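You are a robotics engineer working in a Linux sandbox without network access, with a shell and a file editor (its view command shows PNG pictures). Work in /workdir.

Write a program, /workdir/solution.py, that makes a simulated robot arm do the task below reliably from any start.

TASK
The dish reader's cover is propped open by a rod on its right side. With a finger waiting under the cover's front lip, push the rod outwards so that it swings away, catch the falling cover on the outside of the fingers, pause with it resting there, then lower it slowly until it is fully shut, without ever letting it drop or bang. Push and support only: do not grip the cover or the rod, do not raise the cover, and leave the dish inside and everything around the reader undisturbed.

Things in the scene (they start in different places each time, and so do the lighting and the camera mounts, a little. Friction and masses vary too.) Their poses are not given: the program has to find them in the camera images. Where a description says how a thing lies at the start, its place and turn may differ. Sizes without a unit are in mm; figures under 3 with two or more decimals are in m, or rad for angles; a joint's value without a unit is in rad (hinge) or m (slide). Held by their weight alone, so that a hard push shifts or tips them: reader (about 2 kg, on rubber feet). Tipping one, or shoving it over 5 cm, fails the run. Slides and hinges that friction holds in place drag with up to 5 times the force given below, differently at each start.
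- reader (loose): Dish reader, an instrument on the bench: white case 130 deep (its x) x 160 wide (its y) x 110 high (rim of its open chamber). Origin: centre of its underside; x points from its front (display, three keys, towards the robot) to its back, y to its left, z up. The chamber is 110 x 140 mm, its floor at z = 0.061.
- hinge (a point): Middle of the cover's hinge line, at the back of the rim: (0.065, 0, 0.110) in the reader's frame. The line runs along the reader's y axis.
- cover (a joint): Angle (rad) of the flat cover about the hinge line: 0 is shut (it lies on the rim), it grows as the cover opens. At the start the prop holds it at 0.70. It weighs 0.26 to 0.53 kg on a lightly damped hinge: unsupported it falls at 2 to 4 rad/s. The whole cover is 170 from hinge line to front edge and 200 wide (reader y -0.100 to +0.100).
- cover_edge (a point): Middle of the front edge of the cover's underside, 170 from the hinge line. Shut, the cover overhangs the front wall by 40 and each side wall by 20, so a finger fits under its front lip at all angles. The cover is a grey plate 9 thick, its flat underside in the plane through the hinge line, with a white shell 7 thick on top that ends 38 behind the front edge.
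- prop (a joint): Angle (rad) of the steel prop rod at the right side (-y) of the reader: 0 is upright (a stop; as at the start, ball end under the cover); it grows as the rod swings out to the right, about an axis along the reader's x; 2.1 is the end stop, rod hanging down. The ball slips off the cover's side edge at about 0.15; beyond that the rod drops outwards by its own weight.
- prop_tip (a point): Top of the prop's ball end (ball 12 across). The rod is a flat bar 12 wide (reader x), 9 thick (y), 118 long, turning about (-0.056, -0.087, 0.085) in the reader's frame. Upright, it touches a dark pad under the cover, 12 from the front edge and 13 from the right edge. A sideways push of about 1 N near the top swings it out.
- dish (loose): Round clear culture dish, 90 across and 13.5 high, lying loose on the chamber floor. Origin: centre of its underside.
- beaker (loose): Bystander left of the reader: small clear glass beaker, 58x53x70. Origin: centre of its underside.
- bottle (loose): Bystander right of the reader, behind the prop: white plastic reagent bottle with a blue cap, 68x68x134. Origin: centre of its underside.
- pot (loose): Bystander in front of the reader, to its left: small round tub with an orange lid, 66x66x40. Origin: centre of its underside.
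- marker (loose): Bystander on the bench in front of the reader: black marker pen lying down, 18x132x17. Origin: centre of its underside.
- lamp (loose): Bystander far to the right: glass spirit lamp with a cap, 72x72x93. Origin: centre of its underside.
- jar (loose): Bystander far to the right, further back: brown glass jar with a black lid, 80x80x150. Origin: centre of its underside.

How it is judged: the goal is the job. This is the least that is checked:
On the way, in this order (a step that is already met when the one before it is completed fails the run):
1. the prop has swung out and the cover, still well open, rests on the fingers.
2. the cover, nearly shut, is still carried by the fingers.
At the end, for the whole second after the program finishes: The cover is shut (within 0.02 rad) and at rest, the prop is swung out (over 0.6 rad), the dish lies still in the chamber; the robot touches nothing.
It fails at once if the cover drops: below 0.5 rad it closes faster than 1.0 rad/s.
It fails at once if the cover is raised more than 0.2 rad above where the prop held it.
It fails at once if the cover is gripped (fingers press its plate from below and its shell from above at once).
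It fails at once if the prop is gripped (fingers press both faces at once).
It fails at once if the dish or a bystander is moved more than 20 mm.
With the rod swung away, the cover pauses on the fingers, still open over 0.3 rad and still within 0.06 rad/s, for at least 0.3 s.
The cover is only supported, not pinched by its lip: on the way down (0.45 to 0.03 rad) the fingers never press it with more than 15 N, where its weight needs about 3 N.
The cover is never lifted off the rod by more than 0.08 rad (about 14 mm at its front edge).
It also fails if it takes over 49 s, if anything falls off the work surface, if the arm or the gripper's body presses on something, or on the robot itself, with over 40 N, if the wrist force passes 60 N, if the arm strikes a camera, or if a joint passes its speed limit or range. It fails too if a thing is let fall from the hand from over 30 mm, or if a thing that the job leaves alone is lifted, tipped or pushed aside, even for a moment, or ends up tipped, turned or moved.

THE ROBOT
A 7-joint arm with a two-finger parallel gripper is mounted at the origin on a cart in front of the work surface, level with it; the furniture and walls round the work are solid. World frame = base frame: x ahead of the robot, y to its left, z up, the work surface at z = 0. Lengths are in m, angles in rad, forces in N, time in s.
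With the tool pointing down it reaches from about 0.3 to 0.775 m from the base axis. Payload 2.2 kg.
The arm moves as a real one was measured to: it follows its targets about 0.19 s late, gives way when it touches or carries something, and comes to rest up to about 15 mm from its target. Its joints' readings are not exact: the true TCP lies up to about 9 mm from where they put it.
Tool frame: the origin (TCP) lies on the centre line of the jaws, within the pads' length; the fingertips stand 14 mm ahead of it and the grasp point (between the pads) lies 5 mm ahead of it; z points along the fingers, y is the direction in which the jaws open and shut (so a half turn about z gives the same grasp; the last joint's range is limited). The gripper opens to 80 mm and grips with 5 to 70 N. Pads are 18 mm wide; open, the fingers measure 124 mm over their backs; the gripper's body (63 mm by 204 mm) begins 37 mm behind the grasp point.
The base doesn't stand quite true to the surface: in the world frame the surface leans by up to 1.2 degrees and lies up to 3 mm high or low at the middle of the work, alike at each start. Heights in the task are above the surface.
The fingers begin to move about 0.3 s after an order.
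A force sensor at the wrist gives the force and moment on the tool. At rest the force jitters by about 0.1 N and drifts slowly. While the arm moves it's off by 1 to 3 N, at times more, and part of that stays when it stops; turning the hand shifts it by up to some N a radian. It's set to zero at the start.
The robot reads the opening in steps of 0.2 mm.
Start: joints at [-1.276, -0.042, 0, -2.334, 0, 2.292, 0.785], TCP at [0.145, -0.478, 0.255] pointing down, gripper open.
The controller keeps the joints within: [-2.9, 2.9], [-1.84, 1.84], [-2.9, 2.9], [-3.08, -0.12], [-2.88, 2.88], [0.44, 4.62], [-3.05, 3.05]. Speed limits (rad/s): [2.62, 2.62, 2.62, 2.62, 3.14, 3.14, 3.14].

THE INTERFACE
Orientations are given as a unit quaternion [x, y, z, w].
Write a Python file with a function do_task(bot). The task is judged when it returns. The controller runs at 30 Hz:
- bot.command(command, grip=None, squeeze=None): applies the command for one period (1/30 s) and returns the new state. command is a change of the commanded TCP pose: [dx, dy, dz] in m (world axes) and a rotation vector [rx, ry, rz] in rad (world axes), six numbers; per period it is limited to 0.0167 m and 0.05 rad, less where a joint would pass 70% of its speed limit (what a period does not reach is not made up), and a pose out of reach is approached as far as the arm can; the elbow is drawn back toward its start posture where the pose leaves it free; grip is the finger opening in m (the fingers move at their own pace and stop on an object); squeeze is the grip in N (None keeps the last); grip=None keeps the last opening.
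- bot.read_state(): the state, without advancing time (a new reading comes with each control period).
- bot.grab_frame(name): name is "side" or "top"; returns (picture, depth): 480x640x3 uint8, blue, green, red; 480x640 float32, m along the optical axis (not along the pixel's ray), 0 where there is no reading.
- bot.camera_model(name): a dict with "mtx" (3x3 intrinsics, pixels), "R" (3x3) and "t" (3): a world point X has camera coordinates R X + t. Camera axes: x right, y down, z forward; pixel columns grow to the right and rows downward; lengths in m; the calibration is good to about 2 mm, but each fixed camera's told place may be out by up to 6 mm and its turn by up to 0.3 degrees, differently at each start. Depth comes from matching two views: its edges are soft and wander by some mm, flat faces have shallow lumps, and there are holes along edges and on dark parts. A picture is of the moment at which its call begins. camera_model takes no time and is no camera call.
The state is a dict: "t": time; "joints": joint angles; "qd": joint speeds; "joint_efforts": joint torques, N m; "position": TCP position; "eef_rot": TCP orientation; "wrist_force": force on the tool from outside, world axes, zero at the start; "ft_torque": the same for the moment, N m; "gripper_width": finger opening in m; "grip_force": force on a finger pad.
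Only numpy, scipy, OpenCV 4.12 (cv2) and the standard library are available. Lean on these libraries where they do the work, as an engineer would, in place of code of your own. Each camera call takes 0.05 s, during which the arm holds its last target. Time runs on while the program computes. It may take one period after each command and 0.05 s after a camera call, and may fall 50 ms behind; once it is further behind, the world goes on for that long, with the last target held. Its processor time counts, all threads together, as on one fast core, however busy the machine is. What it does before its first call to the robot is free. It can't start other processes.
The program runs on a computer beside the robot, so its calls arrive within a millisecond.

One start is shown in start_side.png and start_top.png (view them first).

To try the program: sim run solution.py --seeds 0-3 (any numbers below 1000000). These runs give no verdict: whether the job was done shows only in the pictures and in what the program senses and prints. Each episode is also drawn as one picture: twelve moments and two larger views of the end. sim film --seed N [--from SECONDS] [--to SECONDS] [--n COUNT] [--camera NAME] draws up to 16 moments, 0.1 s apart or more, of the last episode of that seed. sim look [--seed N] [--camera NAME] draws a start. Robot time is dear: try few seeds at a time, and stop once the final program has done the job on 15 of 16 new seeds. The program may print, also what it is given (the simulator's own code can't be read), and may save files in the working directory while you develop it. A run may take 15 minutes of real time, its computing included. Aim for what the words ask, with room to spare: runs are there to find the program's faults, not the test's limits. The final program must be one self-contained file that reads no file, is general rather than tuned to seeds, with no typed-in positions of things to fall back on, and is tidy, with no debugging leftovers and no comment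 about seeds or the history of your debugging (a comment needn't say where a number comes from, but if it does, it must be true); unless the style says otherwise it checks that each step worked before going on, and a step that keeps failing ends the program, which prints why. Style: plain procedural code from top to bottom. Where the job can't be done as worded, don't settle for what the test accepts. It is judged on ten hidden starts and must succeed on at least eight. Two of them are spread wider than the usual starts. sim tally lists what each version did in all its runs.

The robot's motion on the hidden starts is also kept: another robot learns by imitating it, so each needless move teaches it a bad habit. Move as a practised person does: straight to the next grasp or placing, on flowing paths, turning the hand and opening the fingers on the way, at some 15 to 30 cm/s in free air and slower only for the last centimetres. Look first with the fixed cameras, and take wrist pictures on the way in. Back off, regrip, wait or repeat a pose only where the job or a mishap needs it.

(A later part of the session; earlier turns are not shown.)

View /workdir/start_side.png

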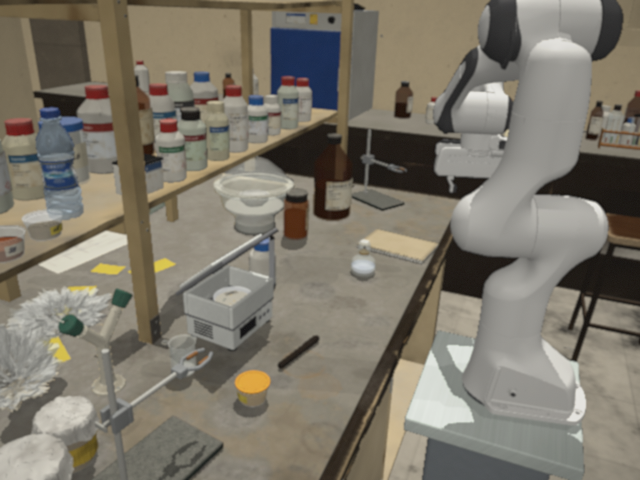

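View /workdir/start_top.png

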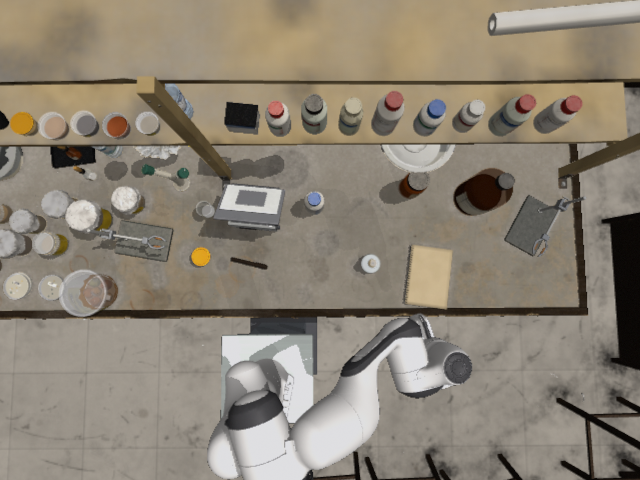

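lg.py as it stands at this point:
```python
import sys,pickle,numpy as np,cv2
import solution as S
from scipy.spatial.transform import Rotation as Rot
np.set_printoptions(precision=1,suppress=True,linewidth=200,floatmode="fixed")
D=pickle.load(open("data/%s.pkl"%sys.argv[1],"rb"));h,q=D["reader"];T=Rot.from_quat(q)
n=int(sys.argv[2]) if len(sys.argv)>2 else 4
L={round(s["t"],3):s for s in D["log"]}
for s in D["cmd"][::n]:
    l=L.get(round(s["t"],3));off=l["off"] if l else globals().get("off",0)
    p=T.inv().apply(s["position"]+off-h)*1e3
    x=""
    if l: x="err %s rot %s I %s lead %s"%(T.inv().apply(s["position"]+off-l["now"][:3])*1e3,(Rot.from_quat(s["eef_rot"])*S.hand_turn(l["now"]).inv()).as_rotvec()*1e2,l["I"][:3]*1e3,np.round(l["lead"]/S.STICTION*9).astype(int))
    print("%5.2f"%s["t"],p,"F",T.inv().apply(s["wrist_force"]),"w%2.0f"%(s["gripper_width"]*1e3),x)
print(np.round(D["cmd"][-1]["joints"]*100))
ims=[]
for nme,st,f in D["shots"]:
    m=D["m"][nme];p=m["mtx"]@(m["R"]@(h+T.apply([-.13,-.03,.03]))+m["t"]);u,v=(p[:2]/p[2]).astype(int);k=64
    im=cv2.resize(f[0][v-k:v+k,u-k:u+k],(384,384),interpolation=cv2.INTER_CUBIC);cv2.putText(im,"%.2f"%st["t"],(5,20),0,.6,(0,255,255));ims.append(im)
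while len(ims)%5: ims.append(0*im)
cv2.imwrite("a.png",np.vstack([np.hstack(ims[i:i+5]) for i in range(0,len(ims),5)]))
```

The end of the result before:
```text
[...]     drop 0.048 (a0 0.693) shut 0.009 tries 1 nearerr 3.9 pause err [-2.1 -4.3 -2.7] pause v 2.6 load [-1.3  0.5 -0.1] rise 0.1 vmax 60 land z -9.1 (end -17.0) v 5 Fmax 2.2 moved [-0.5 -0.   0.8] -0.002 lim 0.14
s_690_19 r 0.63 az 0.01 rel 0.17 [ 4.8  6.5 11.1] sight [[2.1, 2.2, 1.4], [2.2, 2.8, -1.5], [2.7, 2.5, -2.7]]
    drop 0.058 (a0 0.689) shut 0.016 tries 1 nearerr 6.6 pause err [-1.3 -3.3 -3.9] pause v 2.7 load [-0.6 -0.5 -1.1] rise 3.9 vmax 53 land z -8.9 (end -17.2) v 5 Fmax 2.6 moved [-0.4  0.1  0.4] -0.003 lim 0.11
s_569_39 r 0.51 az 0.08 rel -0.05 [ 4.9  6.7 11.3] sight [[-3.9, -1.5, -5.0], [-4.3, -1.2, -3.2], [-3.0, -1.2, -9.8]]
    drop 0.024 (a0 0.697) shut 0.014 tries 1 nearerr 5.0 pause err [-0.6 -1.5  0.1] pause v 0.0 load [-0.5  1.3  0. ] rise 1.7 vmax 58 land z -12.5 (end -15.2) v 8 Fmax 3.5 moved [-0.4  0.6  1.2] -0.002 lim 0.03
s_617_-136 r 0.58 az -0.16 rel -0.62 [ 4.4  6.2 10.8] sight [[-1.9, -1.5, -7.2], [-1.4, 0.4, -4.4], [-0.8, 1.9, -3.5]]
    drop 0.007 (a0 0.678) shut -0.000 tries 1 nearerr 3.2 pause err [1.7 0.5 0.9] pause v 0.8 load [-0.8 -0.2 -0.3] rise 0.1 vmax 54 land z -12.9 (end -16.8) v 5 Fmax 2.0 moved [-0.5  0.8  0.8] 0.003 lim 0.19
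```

```bash
cd /workdir; python3 lg.py s_690_19 3 | sed -n '26,125p'; cp a.png b1.png; python3 lg.py s_569_39 3 | sed -n '26,125p'; cp a.png b2.png;  python3 lg.py s_610_38 3 | sed -n '36,75p';python3 -c "
import cv2,numpy as np
cv2.imwrite('a.png',np.vstack([cv2.imread(f) for f in ('b1.png','b2.png','a.png')]))"
```

View /workdir/pics/film_30_14.png

```text
 2.85 [-242.1  -90.7  120.7] F [-0.0 -0.5 -0.4] w 0 err [ 2.1 -3.4  6.5] rot [-1.6 -0.9 -0.2] I [ 1.0 -7.2  8.5] lead [ 9  9  9  9 -9  9  9]
 2.95 [-227.9  -80.3  117.6] F [0.1 0.2 0.1] w 0 
 3.10 [-207.1  -68.1  114.7] F [-0.7  0.5  0.2] w 0 err [ 3.2 -0.1  6.3] rot [-1.0 -1.0 -0.4] I [ 0.2 -6.8  6.6] lead [-9  9  9  9 -9  9  9]
 3.20 [-197.3  -66.0  111.2] F [ 0.4 -0.2  0.2] w 0 err [ 1.6 -2.3  5.1] rot [-1.0 -0.8 -0.9] I [-0.3 -6.8  5.7] lead [-9  9  9  9 -9  9  9]
 3.35 [-186.4  -65.6  103.7] F [ 0.0  0.1 -0.5] w 0 err [-2.1 -5.9  0.9] rot [-1.1 -0.2 -1.0] I [-0.4 -6.2  5.3] lead [-9  9  9  9 -9  9  9]
 3.45 [-179.1  -64.0  100.1] F [-0.2 -0.6 -0.5] w 0 err [-3.3 -5.9 -0.9] rot [-0.9 -0.1 -0.9] I [-0.2 -5.2  5.3] lead [-9  9  9  9 -9  9  6]
 3.60 [-165.9  -58.3   98.6] F [ 0.6  0.3 -0.5] w 0 err [-0.7 -1.6  0.1] rot [-0.7 -0.3  0.1] I [ 0.1 -4.5  5.4] lead [-9  9  9  9 -1  9 -9]
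 3.70 [-159.3  -56.5   97.0] F [-0.6  0.2 -1.4] w 0 err [-0.2 -0.3 -0.3] rot [-0.6 -0.4  0.3] I [ 0.1 -4.3  5.5] lead [-9  9  9  9  9  9 -9]
 3.80 [-154.8  -58.6   97.1] F [-0.0 -0.5 -0.2] w 0 err [-0.9 -2.8  0.9] rot [-0.7 -0.5 -0.2] I [ 0.1 -4.2  5.5] lead [-9  9  9  9  9  9 -9]
 3.90 [-151.3  -61.2   97.0] F [-0.1 -0.8 -0.2] w 0 err [-2.0 -5.6  1.8] rot [-0.7 -0.5 -0.7] I [ 0.2 -3.6  5.3] lead [-9  9  9  9  9  9 -9]
 4.00 [-147.9  -60.9   95.8] F [ 0.0 -1.3 -0.1] w 0 err [-2.3 -5.5  1.4] rot [-0.4 -0.3 -0.6] I [ 0.4 -2.7  5.0] lead [-9  9  9  9  9  9 -9]
 4.10 [-144.6  -58.6   94.1] F [ 0.0 -0.5 -0.7] w 0 err [-1.8 -3.3  0.2] rot [-0.2 -0.0 -0.2] I [ 0.6 -1.9  4.9] lead [-9  9  9  9  9  9 -9]
 4.20 [-141.9  -56.7   92.6] F [-0.2  0.2 -0.9] w 0 err [-1.8 -1.4 -0.7] rot [-0.1  0.2 -0.0] I [ 0.8 -1.5  4.9] lead [-9  9  9  9  9  9 -9]
 4.30 [-139.4  -56.1   92.2] F [ 0.0 -0.6 -0.3] w 0 err [-2.0 -0.9 -0.7] rot [-0.1  0.3 -0.1] I [ 1.0 -1.3  5.1] lead [-9  9  9  9  9  9 -9]
 4.40 [-136.9  -56.6   92.3] F [ 0.1 -0.7 -0.3] w 0 err [-1.9 -1.4 -0.1] rot [-0.2  0.2 -0.2] I [ 1.3 -1.0  5.1] lead [-9  9  9  9  9  9 -9]
 4.50 [-134.5  -57.0   92.3] F [ 0.0 -0.6 -0.2] w 0 err [-1.7 -2.0  0.2] rot [-0.2  0.2 -0.2] I [ 1.5 -0.8  5.1] lead [-9  9  9  9  9  9 -9]
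 4.60 [-132.7  -57.0   91.6] F [-0.1 -0.5 -0.2] w 0 err [-1.5 -2.0 -0.1] rot [-0.2  0.2 -0.2] I [ 1.7 -0.4  5.1] lead [-9  9  9  9  9  6 -9]
 4.70 [-131.5  -56.5   90.5] F [-0.3 -0.4 -0.5] w 0 err [-1.5 -1.5 -1.0] rot [-0.1  0.3 -0.1] I [ 1.8 -0.1  5.2] lead [-9  9  9  9  9  2 -9]
 4.80 [-131.0  -56.0   89.3] F [-0.2 -0.3 -0.3] w 0 err [-2.3 -1.0 -2.0] rot [-0.1  0.6 -0.1] I [2.0 0.1 5.4] lead [-9  9  9  9  9 -5 -9]
 4.90 [-131.0  -55.9   88.0] F [ 0.2 -0.5 -0.4] w 0 err [-2.3 -0.9 -3.3] rot [-0.0  0.7 -0.1] I [2.3 0.3 5.7] lead [-9  9  9 -5  9 -9 -9]
 5.00 [-131.2  -55.9   86.4] F [-0.2 -0.3 -0.3] w 0 err [-2.5 -0.9 -4.9] rot [ 0.1  0.9 -0.1] I [2.7 0.5 6.3] lead [-9  9  9 -9  9 -9 -9]
 5.10 [-131.3  -55.5   85.1] F [-0.0 -0.6 -0.4] w 0 err [-2.6 -0.5 -6.2] rot [ 0.2  1.1 -0.1] I [3.0 0.7 7.1] lead [-9  9  9 -9  9 -9 -9]
 5.20 [-131.1  -55.3   85.2] F [ 0.2 -0.3 -0.0] w 7 err [-2.4 -0.3 -6.0] rot [ 0.3  1.0 -0.0] I [3.4 0.8 8.1] lead [-9  8  9 -9  9 -9 -9]
 5.30 [-130.7  -55.2   85.8] F [-0.0  0.1 -0.5] w16 
 5.40 [-130.3  -54.3   86.1] F [-1.4  0.5 -1.0] w26 
 5.50 [-129.9  -53.7   86.4] F [-0.8  0.5 -0.8] w36 
 5.60 [-129.7  -53.7   86.8] F [ 0.0 -0.1 -0.4] w46 
 5.70 [-129.8  -54.4   86.6] F [-0.9 -0.4 -1.8] w56 
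 5.80 [-130.3  -56.5   86.5] F [-0.8 -1.3 -1.3] w66 
 5.90 [-130.8  -58.2   86.4] F [-0.4 -0.8 -1.8] w70 
 6.00 [-130.7  -58.3   86.5] F [-0.5 -0.6 -1.7] w70 
 6.10 [-130.5  -58.2   86.7] F [-0.8 -0.9 -1.5] w70 
 6.20 [-130.4  -58.3   86.9] F [-0.9 -0.8 -1.4] w70 
 6.30 [-130.2  -58.3   87.1] F [-0.8 -0.7 -1.5] w70 
 6.40 [-130.1  -58.3   87.2] F [-0.7 -1.0 -1.3] w70 
 6.50 [-130.0  -58.3   87.4] F [-0.8 -0.8 -1.5] w70 
 6.65 [-130.0  -58.3   87.3] F [-0.1 -0.6 -0.7] w70 err [-0.1 -0.1 -0.1] rot [-0.4  0.8 -0.2] I [3.7 0.9 8.9] lead [-9  9  9 -9  9 -9 -9]
 6.75 [-131.5  -58.7   84.3] F [-2.0 -0.3 -0.3] w70 err [-1.6 -0.4 -3.2] rot [-0.3  1.3 -0.3] I [3.7 1.0 9.1] lead [-9  9  9 -9  9 -8 -9]
 6.85 [-133.3  -58.9   80.6] F [-2.5 -0.3 -0.8] w70 err [-3.1 -0.6 -6.7] rot [-0.2  1.9 -0.2] I [4.1 1.1 9.7] lead [-9  9  9 -9  9  1 -9]
 6.95 [-133.6  -58.8   80.0] F [-1.2 -0.2 -2.4] w70 err [-2.9 -0.6 -6.6] rot [-0.1  1.8 -0.0] I [ 4.5  1.3 10.8] lead [-9  9  9 -9  9  9 -9]
 7.05 [-132.8  -58.5   82.7] F [ 0.4 -1.7 -2.0] w70 err [-1.1 -0.3 -2.5] rot [0.1 0.5 0.2] I [ 4.8  1.4 11.6] lead [-9  9  9 -9  9  9 -9]
 7.15 [-132.6  -58.4   83.4] F [ 0.3 -0.4 -1.5] w70 err [ 0.6 -0.3 -0.0] rot [ 0.2 -0.1  0.2] I [ 4.9  1.4 11.8] lead [-9  9  9 -9  9  9 -9]
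 7.25 [-134.3  -58.4   81.1] F [-0.7 -0.7 -0.9] w70 err [ 1.0 -0.3  0.3] rot [ 0.2 -0.0  0.1] I [ 4.8  1.5 11.8] lead [-9  9  9 -9  9  9 -9]
 7.35 [-137.2  -58.2   77.1] F [-0.2 -1.7 -1.4] w70 err [ 0.4 -0.3 -0.6] rot [0.2 0.3 0.0] I [ 4.6  1.5 11.8] lead [-9  9  9 -9  9  9 -9]
 7.45 [-140.4  -57.9   72.9] F [-0.2 -1.0 -1.5] w70 err [-0.3 -0.1 -1.6] rot [0.3 0.3 0.1] I [ 4.6  1.5 11.9] lead [-9  9  9 -9  9  9 -9]
 7.55 [-143.0  -57.7   69.3] F [ 0.1 -1.0 -1.5] w70 err [-0.5  0.0 -1.9] rot [0.3 0.3 0.1] I [ 4.7  1.5 12.2] lead [-9  9  9 -9  9  9 -9]
 7.65 [-145.0  -57.5   66.3] F [ 0.2 -0.8 -1.6] w70 err [-0.2  0.0 -1.6] rot [0.3 0.2 0.1] I [ 4.7  1.5 12.5] lead [-9  9  9 -9  9  9 -9]
 7.75 [-146.8  -57.4   63.6] F [ 0.3 -1.1 -1.4] w70 err [ 0.2  0.1 -0.9] rot [0.2 0.2 0.1] I [ 4.8  1.5 12.7] lead [-9  9  9 -9  9  9 -9]
 7.85 [-148.8  -57.2   60.7] F [ 0.1 -0.6 -1.7] w70 err [ 0.4  0.2 -0.3] rot [0.2 0.1 0.1] I [ 4.7  1.5 12.8] lead [-9  9  9 -9  9  9 -9]
 7.95 [-150.9  -56.9   57.4] F [ 0.3 -1.1 -1.9] w70 err [ 0.3  0.3 -0.0] rot [0.2 0.1 0.1] I [ 4.7  1.5 12.8] lead [-9  9  9 -9  9  9 -9]
 8.05 [-153.1  -56.7   53.9] F [-0.0 -1.1 -1.5] w70 err [ 0.1  0.4 -0.1] rot [0.2 0.1 0.1] I [ 4.6  1.4 12.8] lead [-9  9  9 -9  9  9 -9]
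 8.15 [-155.0  -56.6   50.2] F [ 0.3 -0.5 -1.7] w70 err [ 0.0  0.4 -0.1] rot [0.2 0.1 0.1] I [ 4.6  1.4 12.8] lead [-9  9  9 -9  9  9 -9]
 8.25 [-156.7  -56.5   46.5] F [-0.0 -0.7 -2.2] w70 err [ 0.1  0.4 -0.1] rot [0.2 0.1 0.1] I [ 4.6  1.3 12.9] lead [-9  9  9 -9  9  9 -9]
 8.35 [-158.2  -56.5   43.0] F [-0.0 -0.5 -2.2] w70 err [0.3 0.3 0.0] rot [0.2 0.0 0.1] I [ 4.6  1.2 12.9] lead [-9  9  9 -9  9  9 -9]
 8.45 [-159.6  -56.4   39.5] F [ 0.6 -0.5 -1.8] w70 err [0.4 0.3 0.2] rot [ 0.1 -0.0  0.1] I [ 4.6  1.2 12.9] lead [-9  9  9 -9  9  9 -9]
 8.55 [-161.2  -56.3   35.9] F [ 0.3 -0.3 -2.2] w70 err [0.4 0.3 0.3] rot [ 0.1 -0.0  0.1] I [ 4.5  1.1 12.8] lead [-9  9  9 -9  9  9 -9]
 8.65 [-162.6  -56.2   32.1] F [ 0.6 -0.8 -1.6] w70 err [0.3 0.3 0.4] rot [ 0.1 -0.0  0.1] I [ 4.5  1.1 12.8] lead [-9  9  9 -9  9  9 -9]
 8.75 [-163.9  -56.1   28.4] F [-0.2 -1.1 -1.4] w70 err [0.2 0.2 0.4] rot [ 0.1 -0.0  0.1] I [ 4.5  1.1 12.7] lead [-9  9  9 -7  9  9 -9]
 8.85 [-165.3  -56.0   24.6] F [ 0.2 -0.5 -1.9] w70 err [0.0 0.2 0.5] rot [ 0.1 -0.0  0.1] I [ 4.5  1.0 12.7] lead [-9  9  9  6  9  9 -9]
 8.95 [-166.5  -56.0   21.4] F [-0.5 -0.3 -2.4] w70 err [-0.1  0.1  1.0] rot [-0.0 -0.2  0.0] I [ 4.5  1.0 12.6] lead [-9  9  9  9  9  9 -9]
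 9.05 [-167.5  -56.0   18.6] F [ 0.6 -0.3 -2.0] w70 err [-0.3 -0.0  1.9] rot [-0.1 -0.3  0.0] I [ 4.5  1.0 12.4] lead [-9  9  9  9  9  9 -9]
 9.15 [-168.5  -56.0   15.6] F [-0.1 -1.0 -1.9] w70 err [-0.5 -0.1  2.3] rot [-0.2 -0.3  0.0] I [ 4.6  1.0 12.1] lead [-9  9  9  9  9  9 -9]
 9.25 [-169.2  -56.0   12.4] F [ 0.2 -0.4 -2.2] w70 err [-0.5 -0.2  2.2] rot [-0.2 -0.2 -0.0] I [ 4.6  1.0 11.7] lead [-9  9  9  9  9  9 -9]
 9.35 [-169.6  -56.0    9.2] F [-0.0 -0.4 -2.1] w70 err [-0.5 -0.3  1.8] rot [-0.2 -0.2  0.0] I [ 4.7  1.1 11.4] lead [-9  9  9  9  9  9 -9]
 9.45 [-169.9  -56.1    6.3] F [ 0.1 -0.0 -1.8] w70 err [-0.4 -0.4  1.4] rot [-0.2 -0.2  0.0] I [ 4.8  1.2 11.1] lead [-9  9  9  9  9  9 -9]
 9.55 [-170.2  -56.1    3.7] F [ 0.4 -0.6 -2.2] w70 err [-0.4 -0.5  1.0] rot [-0.2 -0.2  0.0] I [ 4.8  1.2 11.0] lead [-9  9  9  9  9  9 -9]
 9.65 [-170.4  -56.1    1.7] F [ 0.4 -0.3 -2.1] w70 err [-0.3 -0.6  0.9] rot [-0.2 -0.2 -0.0] I [ 4.8  1.3 10.8] lead [-9  9  9  9  9  9 -9]
 9.75 [-170.5  -56.1    0.1] F [ 0.3 -0.4 -1.8] w70 err [-0.2 -0.6  1.0] rot [-0.2 -0.2 -0.0] I [ 4.9  1.4 10.7] lead [-9  9  9  9  9  9 -9]
 9.85 [-170.6  -56.1   -1.2] F [ 0.3 -0.4 -1.8] w70 err [-0.1 -0.7  1.1] rot [-0.2 -0.2 -0.0] I [ 4.9  1.5 10.5] lead [-9  9  9  9  9  9 -9]
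 9.95 [-170.7  -56.1   -2.6] F [ 0.3 -0.4 -1.9] w70 err [-0.1 -0.7  1.1] rot [-0.2 -0.2 -0.0] I [ 4.9  1.6 10.4] lead [-9  9  9  9  9  9 -9]
10.05 [-170.9  -56.1   -4.0] F [ 0.1 -0.5 -2.1] w70 err [-0.2 -0.7  1.1] rot [-0.2 -0.2 -0.0] I [ 4.9  1.7 10.2] lead [-9  9  9  9  9  9 -9]
10.15 [-171.0  -56.0   -5.4] F [ 0.4 -0.7 -2.1] w70 err [-0.2 -0.7  0.9] rot [-0.2 -0.2 -0.1] I [ 4.9  1.8 10.1] lead [-9  9  9  9  9  9 -9]
10.25 [-171.1  -56.0   -6.7] F [ 0.5 -0.4 -1.9] w70 err [-0.2 -0.7  0.8] rot [-0.2 -0.2 -0.1] I [4.9 2.0 9.9] lead [-9  9  9  9  9  9 -9]
10.35 [-171.1  -56.0   -8.1] F [-0.0 -0.6 -1.8] w70 err [-0.2 -0.8  0.7] rot [-0.2 -0.1 -0.1] I [4.9 2.1 9.8] lead [-9  9  9  9  9  9 -9]
10.45 [-171.0  -56.0   -8.9] F [-0.5 -0.7 -0.5] w70 err [-0.0 -0.8  1.1] rot [-0.1 -0.3 -0.1] I [4.9 2.2 9.7] lead [-9  9  9  9  9  9 -9]
10.55 [-171.0  -55.9   -9.1] F [-0.6 -0.6 -0.0] w70 err [ 0.0 -0.7  2.2] rot [-0.0 -0.6 -0.1] I [4.9 2.3 9.5] lead [-9  9  9  9  9  9 -9]
10.65 [-170.9  -55.6   -9.7] F [-0.1 -0.5 -0.1] w70 err [ 0.2 -0.4  2.9] rot [ 0.0 -0.6 -0.1] I [4.8 2.4 9.1] lead [-9  9  9  9  9  9 -9]
10.75 [-170.6  -55.1  -10.9] F [ 0.2 -0.3 -0.4] w70 err [ 0.5 -0.0  3.0] rot [ 0.0 -0.5 -0.0] I [4.8 2.4 8.7] lead [-9  9  9  9  9  9 -9]
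10.85 [-170.5  -54.9  -12.5] F [ 0.4 -0.1 -0.3] w70 err [0.6 0.2 2.6] rot [ 0.0 -0.4 -0.0] I [4.7 2.4 8.2] lead [-9  9  9  9  9  9 -9]
10.95 [-170.7  -54.9  -14.1] F [ 0.3 -0.2  0.0] w70 err [0.5 0.2 1.9] rot [ 0.0 -0.4 -0.0] I [4.6 2.4 7.9] lead [-9  9  9  9  9  6 -9]
11.05 [-171.0  -55.0  -15.7] F [-0.2  0.0 -0.5] w70 err [0.1 0.1 1.0] rot [ 0.0 -0.2  0.0] I [4.6 2.4 7.6] lead [-9  9  9  9  9  1 -9]
11.20 [-171.7  -54.8  -17.7] F [ 0.3 -0.5 -0.6] w70 err [-0.5  0.2 -0.3] rot [0.1 0.1 0.0] I [4.6 2.3 7.5] lead [-9  9  9 -1  9 -7 -9]
11.30 [-172.1  -54.2  -18.9] F [0.3 0.0 0.3] w70 err [-0.9  0.8 -1.6] rot [0.1 0.3 0.1] I [4.7 2.3 7.6] lead [-9  8  9 -9  9 -9 -9]
11.40 [-172.8  -53.5  -20.6] F [ 0.2 -0.2 -0.7] w70 err [-1.4  1.5 -3.3] rot [0.3 0.6 0.1] I [4.9 2.2 8.0] lead [-9 -9  9 -9  6  1 -9]
11.50 [-172.5  -54.1  -18.5] F [-0.2  0.3 -2.5] w70 err [ 1.4  0.9 -1.9] rot [-0.0 -0.1  0.3] I [5.1 2.0 8.5] lead [-9 -9  9 -9 -9  9 -9]
11.60 [-171.9  -55.3  -10.1] F [ 0.7 -0.5 -0.2] w70 err [ 6.9 -0.3  5.2] rot [-0.7 -2.7  0.5] I [4.6 1.8 8.4] lead [-9 -9  9 -9 -9  9 -9]
11.70 [-177.4  -54.0   -5.8] F [ 0.6 -1.0 -0.1] w70 err [8.6 1.0 7.6] rot [-0.9 -2.9  1.1] I [3.4 1.6 7.4] lead [-9 -9  9 -9 -9  9 -9]
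11.80 [-187.3  -52.8   -5.4] F [-0.2  0.2 -0.3] w70 err [5.9 2.2 6.0] rot [-0.8 -1.9  1.1] I [2.3 1.2 6.3] lead [-9 -9  9 -9 -9  9 -9]
11.90 [-196.0  -53.1   -5.5] F [-0.3 -0.3 -0.7] w70 err [2.3 1.9 4.6] rot [-0.7 -1.3  0.8] I [1.7 0.8 5.5] lead [-9 -9  9 -9 -9  9 -9]
12.00 [-199.8  -54.6   -5.1] F [-0.4 -0.5 -0.9] w70 err [1.0 0.4 4.3] rot [-0.7 -1.4  0.6] I [1.5 0.5 4.8] lead [-9 -8  9 -9 -5  5 -9]
12.10 [-200.2  -55.9   -4.8] F [ 0.2 -0.4 -0.6] w70 
[ -67.0   64.0   30.0 -262.0  -46.0  410.0   53.0]
 2.94 [-181.6  -82.0  102.1] F [1.0 0.8 0.6] w 0 err [-7.6 -0.7 -3.5] rot [ 0.5  1.9 -0.6] I [-1.5 -3.5  4.9] lead [ 9  9 -9 -9  9  9 -9]
 3.04 [-179.4  -75.4  100.4] F [-0.5  0.7 -0.0] w 0 err [-6.6 -1.7 -3.4] rot [ 0.3  1.5 -0.5] I [-0.4 -3.3  5.5] lead [ 9  9 -9 -9  9  9 -9]
 3.14 [-176.3  -70.6   99.3] F [0.4 0.8 0.8] w 0 err [-4.9 -2.5 -2.7] rot [ 0.1  1.0 -0.2] I [ 0.5 -3.0  5.9] lead [ 9  9 -9 -9  9  9 -9]
 3.29 [-171.9  -65.1   96.1] F [0.2 0.4 0.4] w 0 err [-3.0 -2.0 -3.7] rot [ 0.0  1.2 -0.4] I [ 1.0 -2.6  6.4] lead [ 9  9 -9 -9  9  9 -9]
 3.39 [-170.2  -63.7   93.6] F [-0.1 -0.3  0.6] w 0 err [-3.1 -2.6 -5.0] rot [-0.1  1.5 -0.9] I [ 1.5 -2.3  7.2] lead [ 9  9 -9 -9 -9  9 -4]
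 3.49 [-167.4  -62.1   94.5] F [ 0.1 -0.1  0.4] w 0 err [-2.4 -2.6 -3.0] rot [-1.3  1.2  0.6] I [ 1.9 -1.9  7.8] lead [ 9  9 -9 -9 -9  9  9]
 3.59 [-164.6  -61.2   95.8] F [0.4 0.2 0.9] w 0 err [-2.0 -2.9 -0.6] rot [-1.1  0.9  0.2] I [ 2.2 -1.4  8.1] lead [ 9  9 -9 -9 -9  9  9]
 3.69 [-162.3  -60.0   95.6] F [-0.2 -0.0  0.5] w 0 err [-2.6 -2.7  0.1] rot [-0.5  0.7 -0.4] I [ 2.5 -1.0  8.2] lead [ 9  9 -9 -9 -9  9  9]
 3.79 [-160.3  -58.8   94.1] F [ 0.1 -0.1  0.6] w 0 err [-3.6 -2.3 -0.4] rot [-0.1  0.8 -0.5] I [ 2.9 -0.6  8.2] lead [ 9  9 -9 -9 -9  9  9]
 3.89 [-157.5  -58.0   92.9] F [0.2 0.3 0.9] w 0 err [-4.0 -2.0 -0.8] rot [-0.2  0.9 -0.5] I [ 3.5 -0.3  8.3] lead [ 9  9 -9 -1 -9  9  9]
 3.99 [-154.8  -57.3   92.6] F [-0.5 -0.1 -0.2] w 0 err [-4.5 -1.7 -0.4] rot [-0.3  0.6 -0.5] I [4.1 0.0 8.4] lead [ 9  9 -9  9 -9  9  9]
 4.09 [-149.8  -56.3   94.4] F [0.1 0.6 0.0] w 0 err [-2.8 -0.9  1.9] rot [-0.4 -0.0 -0.4] I [4.7 0.3 8.3] lead [-9  9 -9  9 -9  9  9]
 4.19 [-144.1  -56.1   95.5] F [0.7 0.1 0.9] w 0 err [-0.3 -0.9  3.4] rot [-0.4 -0.3 -0.7] I [5.0 0.4 8.0] lead [-9  9  5  9 -9  9  9]
 4.29 [-139.8  -58.9   95.0] F [ 0.3 -0.5  0.4] w 0 err [ 1.1 -3.8  3.2] rot [-0.7 -0.3 -1.1] I [5.0 0.7 7.5] lead [-9  9  9  9 -9  9  9]
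 4.39 [-136.9  -57.2   93.9] F [-0.2  0.3  0.5] w 0 err [ 1.4 -2.1  2.3] rot [-0.9 -0.4 -0.3] I [4.8 1.2 7.0] lead [-9  9  9  9 -9  9  9]
 4.49 [-135.2  -54.9   92.3] F [-0.1 -0.0  0.7] w 0 err [0.7 0.2 0.9] rot [-0.8 -0.1  0.2] I [4.6 1.4 6.7] lead [-9  9  9  9 -9  9  9]
 4.59 [-133.6  -54.0   91.6] F [ 0.3 -0.2  0.1] w 0 err [-0.0  1.0  0.2] rot [-0.7  0.2  0.3] I [4.5 1.3 6.7] lead [-9  9  9  9 -9  9  9]
 4.69 [-131.7  -54.1   91.9] F [ 0.3 -0.1  0.3] w 0 err [0.1 0.9 0.5] rot [-0.5  0.1  0.2] I [4.6 1.1 6.6] lead [-9  9  9  9 -9  9  9]
 4.79 [-129.9  -54.6   92.3] F [0.5 0.3 0.7] w 0 err [0.5 0.5 1.0] rot [-0.4 -0.1  0.1] I [4.5 1.0 6.5] lead [-9  9  9  9 -3  9  9]
 4.89 [-128.8  -55.4   92.2] F [0.2 0.2 0.2] w 0 err [ 0.7 -0.4  0.9] rot [-0.2 -0.2 -0.2] I [4.4 1.0 6.4] lead [-9  9  9  9  9  9  1]
 4.99 [-128.2  -57.2   92.0] F [-0.0 -0.1  0.1] w 0 err [ 0.5 -2.2  0.7] rot [-0.2 -0.1 -0.7] I [4.4 1.1 6.2] lead [-9 -3  9  5  9  6 -9]
 5.09 [-127.3  -57.8   93.1] F [ 0.1  0.8 -1.3] w 0 err [ 1.4 -2.8  1.8] rot [-0.4 -0.8 -0.7] I [4.3 1.5 6.1] lead [-9 -9  9 -5  9  0 -9]
 5.19 [-127.1  -57.8   93.3] F [-0.4  0.3 -1.2] w 0 err [ 1.6 -2.8  2.0] rot [-0.4 -0.8 -0.7] I [4.0 1.9 5.8] lead [-9 -9  9 -9  9 -8 -9]
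 5.29 [-127.4  -57.5   93.0] F [-0.4  1.6 -0.9] w 4 err [ 1.3 -2.5  1.8] rot [-0.4 -0.8 -0.6] I [3.8 2.3 5.5] lead [-9 -9  9 -9  9 -9 -9]
 5.39 [-127.6  -57.0   92.8] F [0.2 1.3 0.4] w13 err [ 1.1 -2.0  1.5] rot [-0.3 -0.7 -0.5] I [3.6 2.7 5.3] lead [-9 -9  9 -9  9 -9 -9]
 5.49 [-127.6  -56.7   92.8] F [ 0.2  1.2 -0.2] w23 
 5.59 [-127.9  -56.6   92.5] F [-0.3  1.4 -0.5] w33 
 5.69 [-128.5  -56.6   92.0] F [-0.4  1.6 -0.7] w43 
 5.79 [-129.0  -56.5   91.7] F [-0.6  1.2 -0.9] w53 
 5.89 [-129.2  -56.5   91.5] F [-0.4  1.3 -1.0] w63 
 5.99 [-129.2  -56.5   91.5] F [-0.6  1.3 -1.0] w69 
 6.09 [-129.3  -56.5   91.4] F [-0.6  1.4 -0.9] w70 
 6.19 [-129.3  -56.5   91.4] F [-0.5  1.6 -1.0] w70 
 6.29 [-129.3  -56.5   91.4] F [-0.4  1.6 -1.0] w70 
 6.39 [-129.3  -56.5   91.4] F [-0.5  1.4 -0.9] w70 
 6.49 [-129.3  -56.5   91.4] F [-0.4  1.4 -0.8] w70 
 6.59 [-129.3  -56.5   91.4] F [-0.4  1.5 -0.8] w70 
 6.74 [-129.3  -56.5   91.4] F [-0.4  1.4 -1.0] w70 err [0.0 0.0 0.0] rot [-0.3 -0.3 -0.5] I [3.5 2.8 5.2] lead [-9 -9  9 -9  9 -9 -9]
 6.84 [-129.3  -56.5   91.4] F [-0.5  1.6 -0.9] w70 err [-0.0  0.0 -0.0] rot [-0.3 -0.3 -0.5] I [3.5 2.8 5.2] lead [-9 -9  9 -9  9 -9 -9]
 6.94 [-129.3  -56.5   91.4] F [-0.6  1.2 -0.8] w70 err [0.0 0.0 0.1] rot [-0.3 -0.3 -0.5] I [3.5 2.8 5.2] lead [-9 -9  9 -9  9  0 -9]
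 7.04 [-129.3  -56.4   91.4] F [-0.5  1.0 -1.0] w70 err [0.5 0.1 0.6] rot [-0.3 -0.2 -0.5] I [3.5 2.8 5.2] lead [-9  2  9 -9  9  9 -9]
 7.14 [-129.7  -56.5   90.9] F [ 0.0  1.8 -0.1] w70 err [ 0.9 -0.0  1.2] rot [-0.3 -0.1 -0.4] I [3.4 2.7 5.0] lead [-9  9  9 -9  9  9 -9]
 7.24 [-132.6  -57.4   86.9] F [-0.6  0.9 -0.8] w70 err [-0.6 -0.9 -1.0] rot [-0.8  0.7 -0.3] I [3.3 2.8 4.9] lead [-9  9  9 -9  9  9 -9]
 7.34 [-136.1  -58.4   82.5] F [-0.4  1.3 -0.7] w70 err [-2.2 -2.0 -2.9] rot [-1.5  1.0 -0.1] I [3.5 3.0 5.2] lead [-9  9  9 -9  9  9 -8]
 7.44 [-138.7  -58.7   78.9] F [ 0.1  1.2 -1.3] w70 err [-2.5 -2.3 -3.4] rot [-2.0  1.0  0.2] I [3.9 3.3 5.7] lead [-9  9  9 -9  9  9 -4]
 7.54 [-140.5  -58.5   76.0] F [-1.1  0.3 -0.9] w70 err [-1.9 -2.2 -3.1] rot [-1.7  0.9 -0.1] I [4.2 3.7 6.2] lead [-9  9  9 -9  9  9 -1]
 7.64 [-142.3  -58.4   73.2] F [ 0.2  1.0 -1.2] w70 err [-1.2 -2.2 -2.4] rot [-1.0  0.8 -0.6] I [4.5 4.0 6.6] lead [-9  9  9 -9  9  9 -1]
 7.74 [-144.1  -58.3   70.3] F [ 1.0  0.3 -1.4] w70 err [-0.6 -2.1 -1.9] rot [-0.7  0.7 -0.7] I [4.6 4.3 7.0] lead [-9  9  9 -9  9  9 -4]
 7.84 [-146.0  -58.3   67.2] F [ 0.5 -0.0 -1.4] w70 err [-0.3 -2.2 -1.4] rot [-1.0  0.6 -0.4] I [4.7 4.7 7.2] lead [-9  9  9 -9  9  9 -9]
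 7.94 [-148.3  -58.4   63.9] F [ 0.7  0.3 -1.7] w70 err [-0.3 -2.3 -1.2] rot [-1.6  0.5  0.0] I [4.7 5.0 7.4] lead [-9  9  9 -9  9  9 -9]
 8.04 [-150.5  -58.3   60.3] F [ 0.6 -0.2 -1.3] w70 err [-0.4 -2.2 -1.1] rot [-1.8  0.4  0.2] I [4.7 5.3 7.6] lead [-9  9  9 -9  9  9 -9]
 8.14 [-152.6  -58.1   56.7] F [ 0.2  0.4 -1.5] w70 err [-0.5 -2.1 -1.0] rot [-1.6  0.4  0.2] I [4.8 5.7 7.8] lead [-9  9  9 -8  9  9 -9]
 8.24 [-154.8  -57.8   53.1] F [ 0.5 -0.8 -1.1] w70 err [-0.7 -1.9 -0.9] rot [-1.3  0.4  0.1] I [4.9 6.0 7.9] lead [-9  9  9  2  9  9 -9]
 8.34 [-156.9  -57.6   49.8] F [ 0.1 -0.7 -1.4] w70 err [-1.0 -1.7 -0.5] rot [-1.2  0.3  0.2] I [5.0 6.2 8.0] lead [-9  9  9  9  9  9 -9]
 8.44 [-158.0  -57.5   47.0] F [ 0.1 -0.6 -1.3] w70 err [-0.4 -1.7  0.5] rot [-1.1  0.1  0.3] I [5.1 6.5 8.1] lead [-9  9  9  9  9  9 -9]
 8.54 [-159.1  -57.5   43.8] F [ 0.6 -1.1 -1.0] w70 err [ 0.1 -1.7  1.2] rot [-0.9 -0.0  0.4] I [5.1 6.8 7.9] lead [-9  9  9  9  9  9 -9]
 8.64 [-160.4  -57.4   39.9] F [ 0.8 -1.1 -1.3] w70 err [ 0.2 -1.6  1.2] rot [-0.8  0.0  0.5] I [5.1 7.0 7.7] lead [-9  9  9  9  9  9 -9]
 8.74 [-161.9  -57.2   35.8] F [ 1.4 -1.5 -1.6] w70 err [ 0.3 -1.5  1.0] rot [-0.7  0.1  0.6] I [5.1 7.3 7.6] lead [-9  9  9  9  9  9 -9]
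 8.84 [-163.2  -57.1   31.5] F [ 1.1 -1.7 -1.9] w70 err [ 0.3 -1.5  0.7] rot [-0.5  0.2  0.8] I [5.0 7.5 7.4] lead [-9  9  9  9  9  9 -9]
 8.94 [-164.2  -57.0   27.5] F [ 1.1 -1.5 -1.6] w70 err [ 0.4 -1.4  0.6] rot [-0.4  0.1  0.8] I [5.0 7.7 7.4] lead [-9  9  9  9  9  9 -9]
 9.04 [-165.2  -56.9   23.5] F [ 1.4 -1.6 -1.5] w70 err [ 0.6 -1.4  0.6] rot [-0.4  0.1  0.6] I [4.9 7.9 7.3] lead [-9  9  9  9  9  9 -9]
 9.14 [-166.0  -56.8   19.7] F [ 1.0 -1.9 -1.3] w70 err [ 0.7 -1.4  0.6] rot [-0.4  0.0  0.5] I [4.8 8.1 7.2] lead [-9  9  9  9  9  9 -9]
 9.24 [-166.8  -56.7   16.0] F [ 0.8 -2.1 -2.1] w70 err [ 0.8 -1.3  0.5] rot [-0.4 -0.0  0.4] I [4.7 8.3 7.1] lead [-9  9  9  9  9  9 -9]
 9.34 [-167.4  -56.6   12.6] F [ 1.0 -2.3 -1.0] w70 err [ 0.8 -1.3  0.5] rot [-0.3 -0.0  0.4] I [4.6 8.5 7.0] lead [-9  9  9  9  9  9 -9]
 9.44 [-167.9  -56.6    9.6] F [ 0.9 -1.7 -1.3] w70 err [ 0.9 -1.2  0.4] rot [-0.3 -0.1  0.4] I [4.4 8.7 7.0] lead [-9  9  9  9  9  9 -9]
 9.54 [-168.3  -56.5    6.8] F [ 1.3 -2.0 -1.5] w70 err [ 0.9 -1.2  0.3] rot [-0.2 -0.1  0.3] I [4.3 8.9 6.9] lead [-9  7  9  9  9  9 -9]
 9.64 [-169.0  -55.4    4.5] F [ 0.4 -1.1 -1.8] w70 err [ 0.6 -0.1  0.4] rot [ 0.2 -0.1  0.4] I [4.2 9.0 6.8] lead [-9 -3  9  9  9  9 -9]
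 9.74 [-169.0  -53.7    4.4] F [-1.6 -2.2 -2.2] w70 err [0.9 1.5 2.3] rot [ 0.8 -0.7  0.4] I [4.1 8.9 6.7] lead [-9 -9  9  9  9  9 -9]
 9.84 [-168.7  -53.5    5.7] F [-2.5 -2.3 -1.3] w70 err [1.5 1.7 5.4] rot [ 1.2 -1.5  0.2] I [3.9 8.7 6.2] lead [-9 -9  9  9  9  9 -9]
 9.94 [-168.9  -53.5    5.4] F [-2.0 -1.8 -0.8] w70 err [1.4 1.7 6.7] rot [ 1.5 -1.6 -0.1] I [3.7 8.4 5.3] lead [-9 -9  9  9  9  9 -9]
10.04 [-169.1  -53.4    4.3] F [-2.1 -1.9 -1.1] w70 err [1.3 1.8 7.0] rot [ 1.9 -1.4 -0.5] I [3.5 8.2 4.3] lead [-9 -9  9  9  9  8 -9]
10.14 [-169.4  -53.4    2.2] F [-1.8 -1.1 -1.1] w70 err [1.2 1.7 6.3] rot [ 2.0 -1.1 -0.6] I [3.3 7.9 3.2] lead [-9 -9  9  9  9  7 -9]
10.24 [-169.6  -53.5   -0.5] F [-2.2 -1.8 -1.8] w70 err [1.1 1.7 5.0] rot [ 1.7 -0.7 -0.5] I [3.2 7.6 2.4] lead [-9 -9  9  9  9  7 -9]
10.34 [-169.7  -53.5   -2.9] F [-1.7 -1.5 -1.2] w70 err [1.1 1.6 3.9] rot [ 1.5 -0.6 -0.3] I [3.0 7.4 1.7] lead [-9 -9  9  9  9  7 -9]
10.44 [-169.8  -53.6   -4.8] F [-1.8 -0.8 -1.6] w70 err [1.1 1.5 3.2] rot [ 1.3 -0.6 -0.2] I [2.9 7.1 1.1] lead [-9 -9  9  9  9  7 -9]
10.54 [-169.8  -53.6   -6.5] F [-1.9 -1.3 -1.4] w70 err [1.2 1.5 2.9] rot [ 1.2 -0.6 -0.2] I [2.7 6.9 0.7] lead [-9 -9  9  9  9  6 -9]
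10.64 [-169.8  -53.7   -8.1] F [-1.5 -1.1 -1.2] w70 err [1.2 1.4 2.6] rot [ 1.1 -0.5 -0.1] I [2.5 6.7 0.2] lead [-9 -9  9  9  9  6 -9]
10.74 [-169.9  -53.7   -9.7] F [-1.5 -0.8 -1.2] w70 err [1.2 1.4 2.3] rot [ 1.0 -0.3 -0.1] I [ 2.4  6.5 -0.1] lead [-9 -9  9  9  9  6 -9]
10.84 [-169.9  -53.7  -11.1] F [-1.6 -1.1 -0.9] w70 err [1.3 1.4 2.2] rot [ 0.9 -0.3 -0.1] I [ 2.2  6.3 -0.5] lead [-9 -9  9  9  9  6 -9]
10.94 [-169.8  -53.7  -12.5] F [-1.6 -0.2 -0.8] w70 err [1.3 1.3 2.1] rot [ 0.9 -0.3 -0.1] I [ 2.0  6.1 -0.8] lead [-9 -9  9  9  9  4 -9]
11.04 [-169.5  -53.5  -13.0] F [-1.2 -0.3  0.1] w70 err [1.7 1.5 2.7] rot [ 0.9 -0.6  0.0] I [ 1.8  5.9 -1.1] lead [-9 -9  9  9  9 -2 -9]
11.14 [-168.9  -53.1  -13.6] F [-0.2  0.4  0.5] w70 err [2.3 1.9 2.8] rot [ 0.9 -0.7  0.1] I [ 1.5  5.6 -1.6] lead [-9 -9  9  9  9 -9 -9]
11.29 [-168.9  -53.2  -15.2] F [0.7 0.3 0.2] w70 err [2.3 1.8 2.1] rot [ 0.8 -0.6  0.1] I [ 1.2  5.3 -2.0] lead [-9 -9  9  0  9 -9 -9]
11.39 [-169.6  -53.7  -16.4] F [0.8 0.8 0.3] w70 err [1.6 1.3 0.9] rot [ 0.7 -0.3 -0.0] I [ 0.9  5.0 -2.2] lead [-9 -9  9 -9  9 -9 -9]
11.49 [-170.3  -54.1  -17.4] F [0.9 0.5 0.1] w70 err [ 0.9  0.9 -0.1] rot [ 0.7 -0.1 -0.0] I [ 0.7  4.9 -2.3] lead [-9 -9  9 -9  9 -2 -9]
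11.59 [-171.9  -54.4  -18.1] F [ 0.7  0.3 -0.6] w70 err [ 0.9  0.6 -1.2] rot [ 0.6  0.2 -0.1] I [ 0.5  4.7 -2.2] lead [-9 -9  9 -9  9  9 -9]
11.69 [-175.1  -53.8  -15.3] F [ 1.0  0.3 -0.0] w70 err [1.7 1.2 0.5] rot [ 0.7 -0.9  0.2] I [ 0.4  4.6 -2.1] lead [-9 -9  9 -9  9  9 -9]
11.79 [-182.3  -53.8  -13.7] F [1.2 0.6 0.1] w70 err [1.1 1.2 0.4] rot [ 0.7 -1.1  0.2] I [ 0.1  4.4 -2.2] lead [-9 -9  9 -9  9  9 -9]
11.89 [-191.3  -54.3  -13.4] F [0.3 0.9 1.2] w70 err [-0.4  0.7 -1.3] rot [ 0.6 -0.5  0.1] I [ 0.0  4.3 -2.2] lead [-9 -9  9 -9  9  9 -9]
11.99 [-198.2  -54.3  -12.9] F [-0.5  0.4  0.5] w70 err [-1.4  0.7 -2.4] rot [ 0.4 -0.1  0.1] I [ 0.2  4.2 -2.0] lead [-9 -9  9 -9  9  9 -9]
12.09 [-201.0  -54.0  -12.0] F [-0.3  0.8  0.7] w70 err [-0.8  1.0 -2.4] rot [ 0.4 -0.3  0.2] I [ 0.4  4.1 -1.6] lead [-9 -9  9 -9  9  5 -9]
12.19 [-200.6  -54.8  -10.7] F [0.1 0.6 0.7] w70 err [ 0.6  0.2 -1.4] rot [ 0.3 -0.6  0.2] I [ 0.4  3.9 -1.3] lead [-9 -9  9 -9  9 -9 -9]
[  18.0   69.0  -28.0 -295.0  -16.0  459.0   91.0]
 4.00 [-150.4  -57.2   97.5] F [0.4 0.3 0.2] w 0 err [-3.0 -1.6 -0.5] rot [0.1 0.2 0.0] I [ 0.7  1.7 -1.5] lead [ 9 -9 -9  9  9  9 -9]
 4.10 [-146.0  -56.3   96.1] F [ 0.4  0.4 -0.1] w 0 err [-2.1 -0.8 -0.1] rot [0.2 0.1 0.1] I [ 1.0  2.1 -1.4] lead [ 9 -9 -9  9  9  9 -9]
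 4.20 [-142.0  -55.2   94.2] F [ 0.1  0.2 -0.2] w 0 err [-1.2  0.2 -0.7] rot [0.2 0.2 0.2] I [ 1.2  2.2 -1.4] lead [ 9 -9 -9  9  9  9 -9]
 4.30 [-138.8  -54.5   92.5] F [ 0.3  0.2 -0.2] w 0 err [-0.8  0.8 -1.3] rot [0.2 0.3 0.2] I [ 1.4  2.2 -1.2] lead [ 9 -9 -9  9  9  9 -9]
 4.40 [-136.4  -54.5   91.5] F [ 0.3  0.6 -0.4] w 0 err [-0.9  0.7 -1.5] rot [0.1 0.3 0.2] I [ 1.5  2.2 -1.0] lead [ 9 -9 -9  9  9  9 -9]
 4.50 [-134.7  -54.9   91.0] F [0.2 0.3 0.7] w 0 err [-1.3  0.2 -1.4] rot [0.1 0.3 0.2] I [ 1.7  2.2 -0.8] lead [ 9 -9 -9  9  9  9 -9]
 4.60 [-133.1  -55.1   90.6] F [-0.1  0.3  0.4] w 0 err [-1.6  0.0 -1.2] rot [0.1 0.3 0.2] I [ 1.9  2.3 -0.6] lead [ 9 -9 -9  9  9  9 -9]
 4.70 [-131.7  -54.8   90.3] F [-0.1  0.0 -0.1] w 0 err [-1.5  0.2 -1.3] rot [0.2 0.3 0.2] I [ 2.1  2.4 -0.4] lead [ 9 -9 -9  9  9  9 -9]
 4.80 [-130.5  -54.3   90.0] F [ 0.1  0.6 -0.1] w 0 err [-1.2  0.7 -1.4] rot [0.2 0.2 0.2] I [ 2.3  2.4 -0.2] lead [ 9 -9 -7  9  9  9 -9]
 4.90 [-129.6  -53.9   89.9] F [ 0.1  0.2 -0.1] w 0 err [-0.9  1.1 -1.4] rot [0.2 0.2 0.3] I [ 2.5  2.4 -0.0] lead [ 9 -9  6  9  9  9 -9]
 5.00 [-128.3  -53.4   90.3] F [-0.5  0.1 -0.3] w 0 err [ 0.4  1.6 -1.0] rot [-0.1 -0.1  0.6] I [2.7 2.3 0.2] lead [ 8 -9  9  9  9  9 -9]
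 5.10 [-126.5  -52.6   91.6] F [ 0.7 -0.0  0.1] w 0 err [2.2 2.4 0.3] rot [-0.2 -0.4  0.9] I [2.7 1.9 0.3] lead [ 5 -9  9  9  9  9 -9]
 5.20 [-126.0  -52.8   92.3] F [0.3 0.2 0.2] w 4 err [2.7 2.2 1.0] rot [-0.1 -0.5  0.7] I [2.5 1.4 0.2] lead [ 1 -9  9  9  9  9 -9]
 5.30 [-126.4  -54.2   92.1] F [ 0.1  0.2 -0.6] w13 err [2.3 0.8 0.8] rot [-0.1 -0.4  0.2] I [2.3 1.0 0.0] lead [-4 -9  9  9  9  8 -9]
 5.40 [-126.9  -55.7   91.9] F [ 0.6  0.7 -0.1] w23 
 5.50 [-127.4  -56.3   91.6] F [0.4 0.9 0.7] w33 
 5.60 [-127.7  -56.4   91.3] F [0.7 0.6 0.2] w43 
 5.70 [-128.2  -56.8   90.8] F [-0.2  1.4 -2.3] w53 
 5.80 [-128.8  -57.3   90.1] F [-0.6 -0.9 -1.1] w63 
 5.90 [-129.8  -58.7   89.9] F [ 0.4 -0.5 -2.2] w69 
 6.00 [-130.2  -59.1   89.6] F [ 0.1 -0.8 -1.7] w70 
 6.10 [-130.4  -59.2   89.3] F [-0.0  0.3 -1.4] w70 
 6.20 [-130.5  -59.3   89.1] F [-0.2  0.6 -1.1] w70 
 6.30 [-130.6  -59.3   88.9] F [-1.0  0.8 -0.7] w70 
 6.40 [-130.7  -59.3   88.7] F [-1.2  0.7 -0.5] w70 
 6.50 [-130.8  -59.3   88.6] F [-1.4  0.4 -0.5] w70 
 6.65 [-130.9  -59.3   88.5] F [-1.3  0.4 -0.3] w70 err [-0.0  0.0 -0.0] rot [-0.7  0.2 -0.7] I [ 2.2  0.9 -0.0] lead [-8 -9  9  9  9  6 -9]
 6.75 [-131.1  -59.5   88.4] F [-0.2  1.8 -1.3] w70 err [-0.2 -0.2 -0.1] rot [-0.7  0.1 -0.6] I [ 2.2  1.0 -0.0] lead [-9 -9  9  8  9  4 -9]
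 6.85 [-131.3  -59.7   88.3] F [-0.0  1.2 -1.9] w70 err [-0.4 -0.4 -0.2] rot [-0.5 -0.2 -0.5] I [2.2 1.0 0.0] lead [-9 -9  4 -7  9  5 -9]
 6.95 [-131.6  -59.7   87.5] F [-0.4  1.4 -0.9] w70 err [-0.3 -0.4 -0.4] rot [-0.1 -0.2 -0.5] I [2.3 1.1 0.0] lead [-9 -9 -9 -9  9  9 -9]
 7.05 [-134.2  -60.4   83.8] F [-0.7  1.4 -1.1] w70 err [-2.1 -1.2 -3.0] rot [ 0.1  0.4 -0.9] I [2.3 1.2 0.2] lead [-9 -9 -9 -9  6  9 -9]
 7.15 [-137.6  -61.3   79.4] F [ 0.3  0.4 -1.8] w70 err [-4.1 -2.2 -5.7] rot [-0.0  0.9 -0.9] I [2.6 1.6 0.8] lead [-9 -9 -9 -9 -4  9 -9]
 7.25 [-138.9  -61.3   77.6] F [ 0.5 -0.5 -2.2] w70 err [-3.6 -2.3 -5.1] rot [-0.5  0.6 -0.3] I [3.0 2.2 1.7] lead [-9 -9 -9 -9 -9  9 -9]
 7.35 [-139.0  -61.2   77.4] F [ 0.3 -0.7 -1.2] w70 err [-1.4 -2.4 -2.3] rot [-1.0 -0.1  0.5] I [3.2 2.7 2.3] lead [-9 -9 -9 -9 -9  9 -9]
 7.45 [-139.9  -61.1   76.1] F [-0.0 -0.6 -1.2] w70 err [ 0.1 -2.4 -0.5] rot [-0.9 -0.2  0.7] I [3.2 3.1 2.6] lead [-9 -9 -9 -9 -9  9 -9]
 7.55 [-142.4  -60.8   72.6] F [-0.0 -0.6 -1.2] w70 err [ 0.0 -2.2 -0.6] rot [-0.8  0.0  0.7] I [3.0 3.4 2.6] lead [-9 -9 -9 -9 -9  9 -9]
 7.65 [-145.5  -60.3   68.3] F [-0.0 -0.1 -1.7] w70 err [-0.8 -2.0 -1.5] rot [-0.7  0.2  0.6] I [2.9 3.7 2.8] lead [-9 -9 -9 -9 -9  9 -9]
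 7.75 [-148.2  -59.9   64.5] F [ 0.2 -0.4 -1.7] w70 err [-1.3 -1.6 -2.0] rot [-0.6  0.2  0.4] I [2.9 4.0 3.0] lead [-9 -9 -9 -9 -9  9 -9]
 7.85 [-150.2  -59.6   61.3] F [ 0.1 -0.7 -1.4] w70 err [-1.1 -1.5 -1.6] rot [-0.4  0.2  0.3] I [2.9 4.3 3.3] lead [-9 -9 -9 -9 -9  9 -9]
 7.95 [-151.8  -59.5   58.3] F [ 0.6 -0.8 -1.8] w70 err [-0.6 -1.5 -1.1] rot [-0.3  0.1  0.3] I [2.9 4.6 3.5] lead [-9 -9 -9 -9 -9  9 -9]
```

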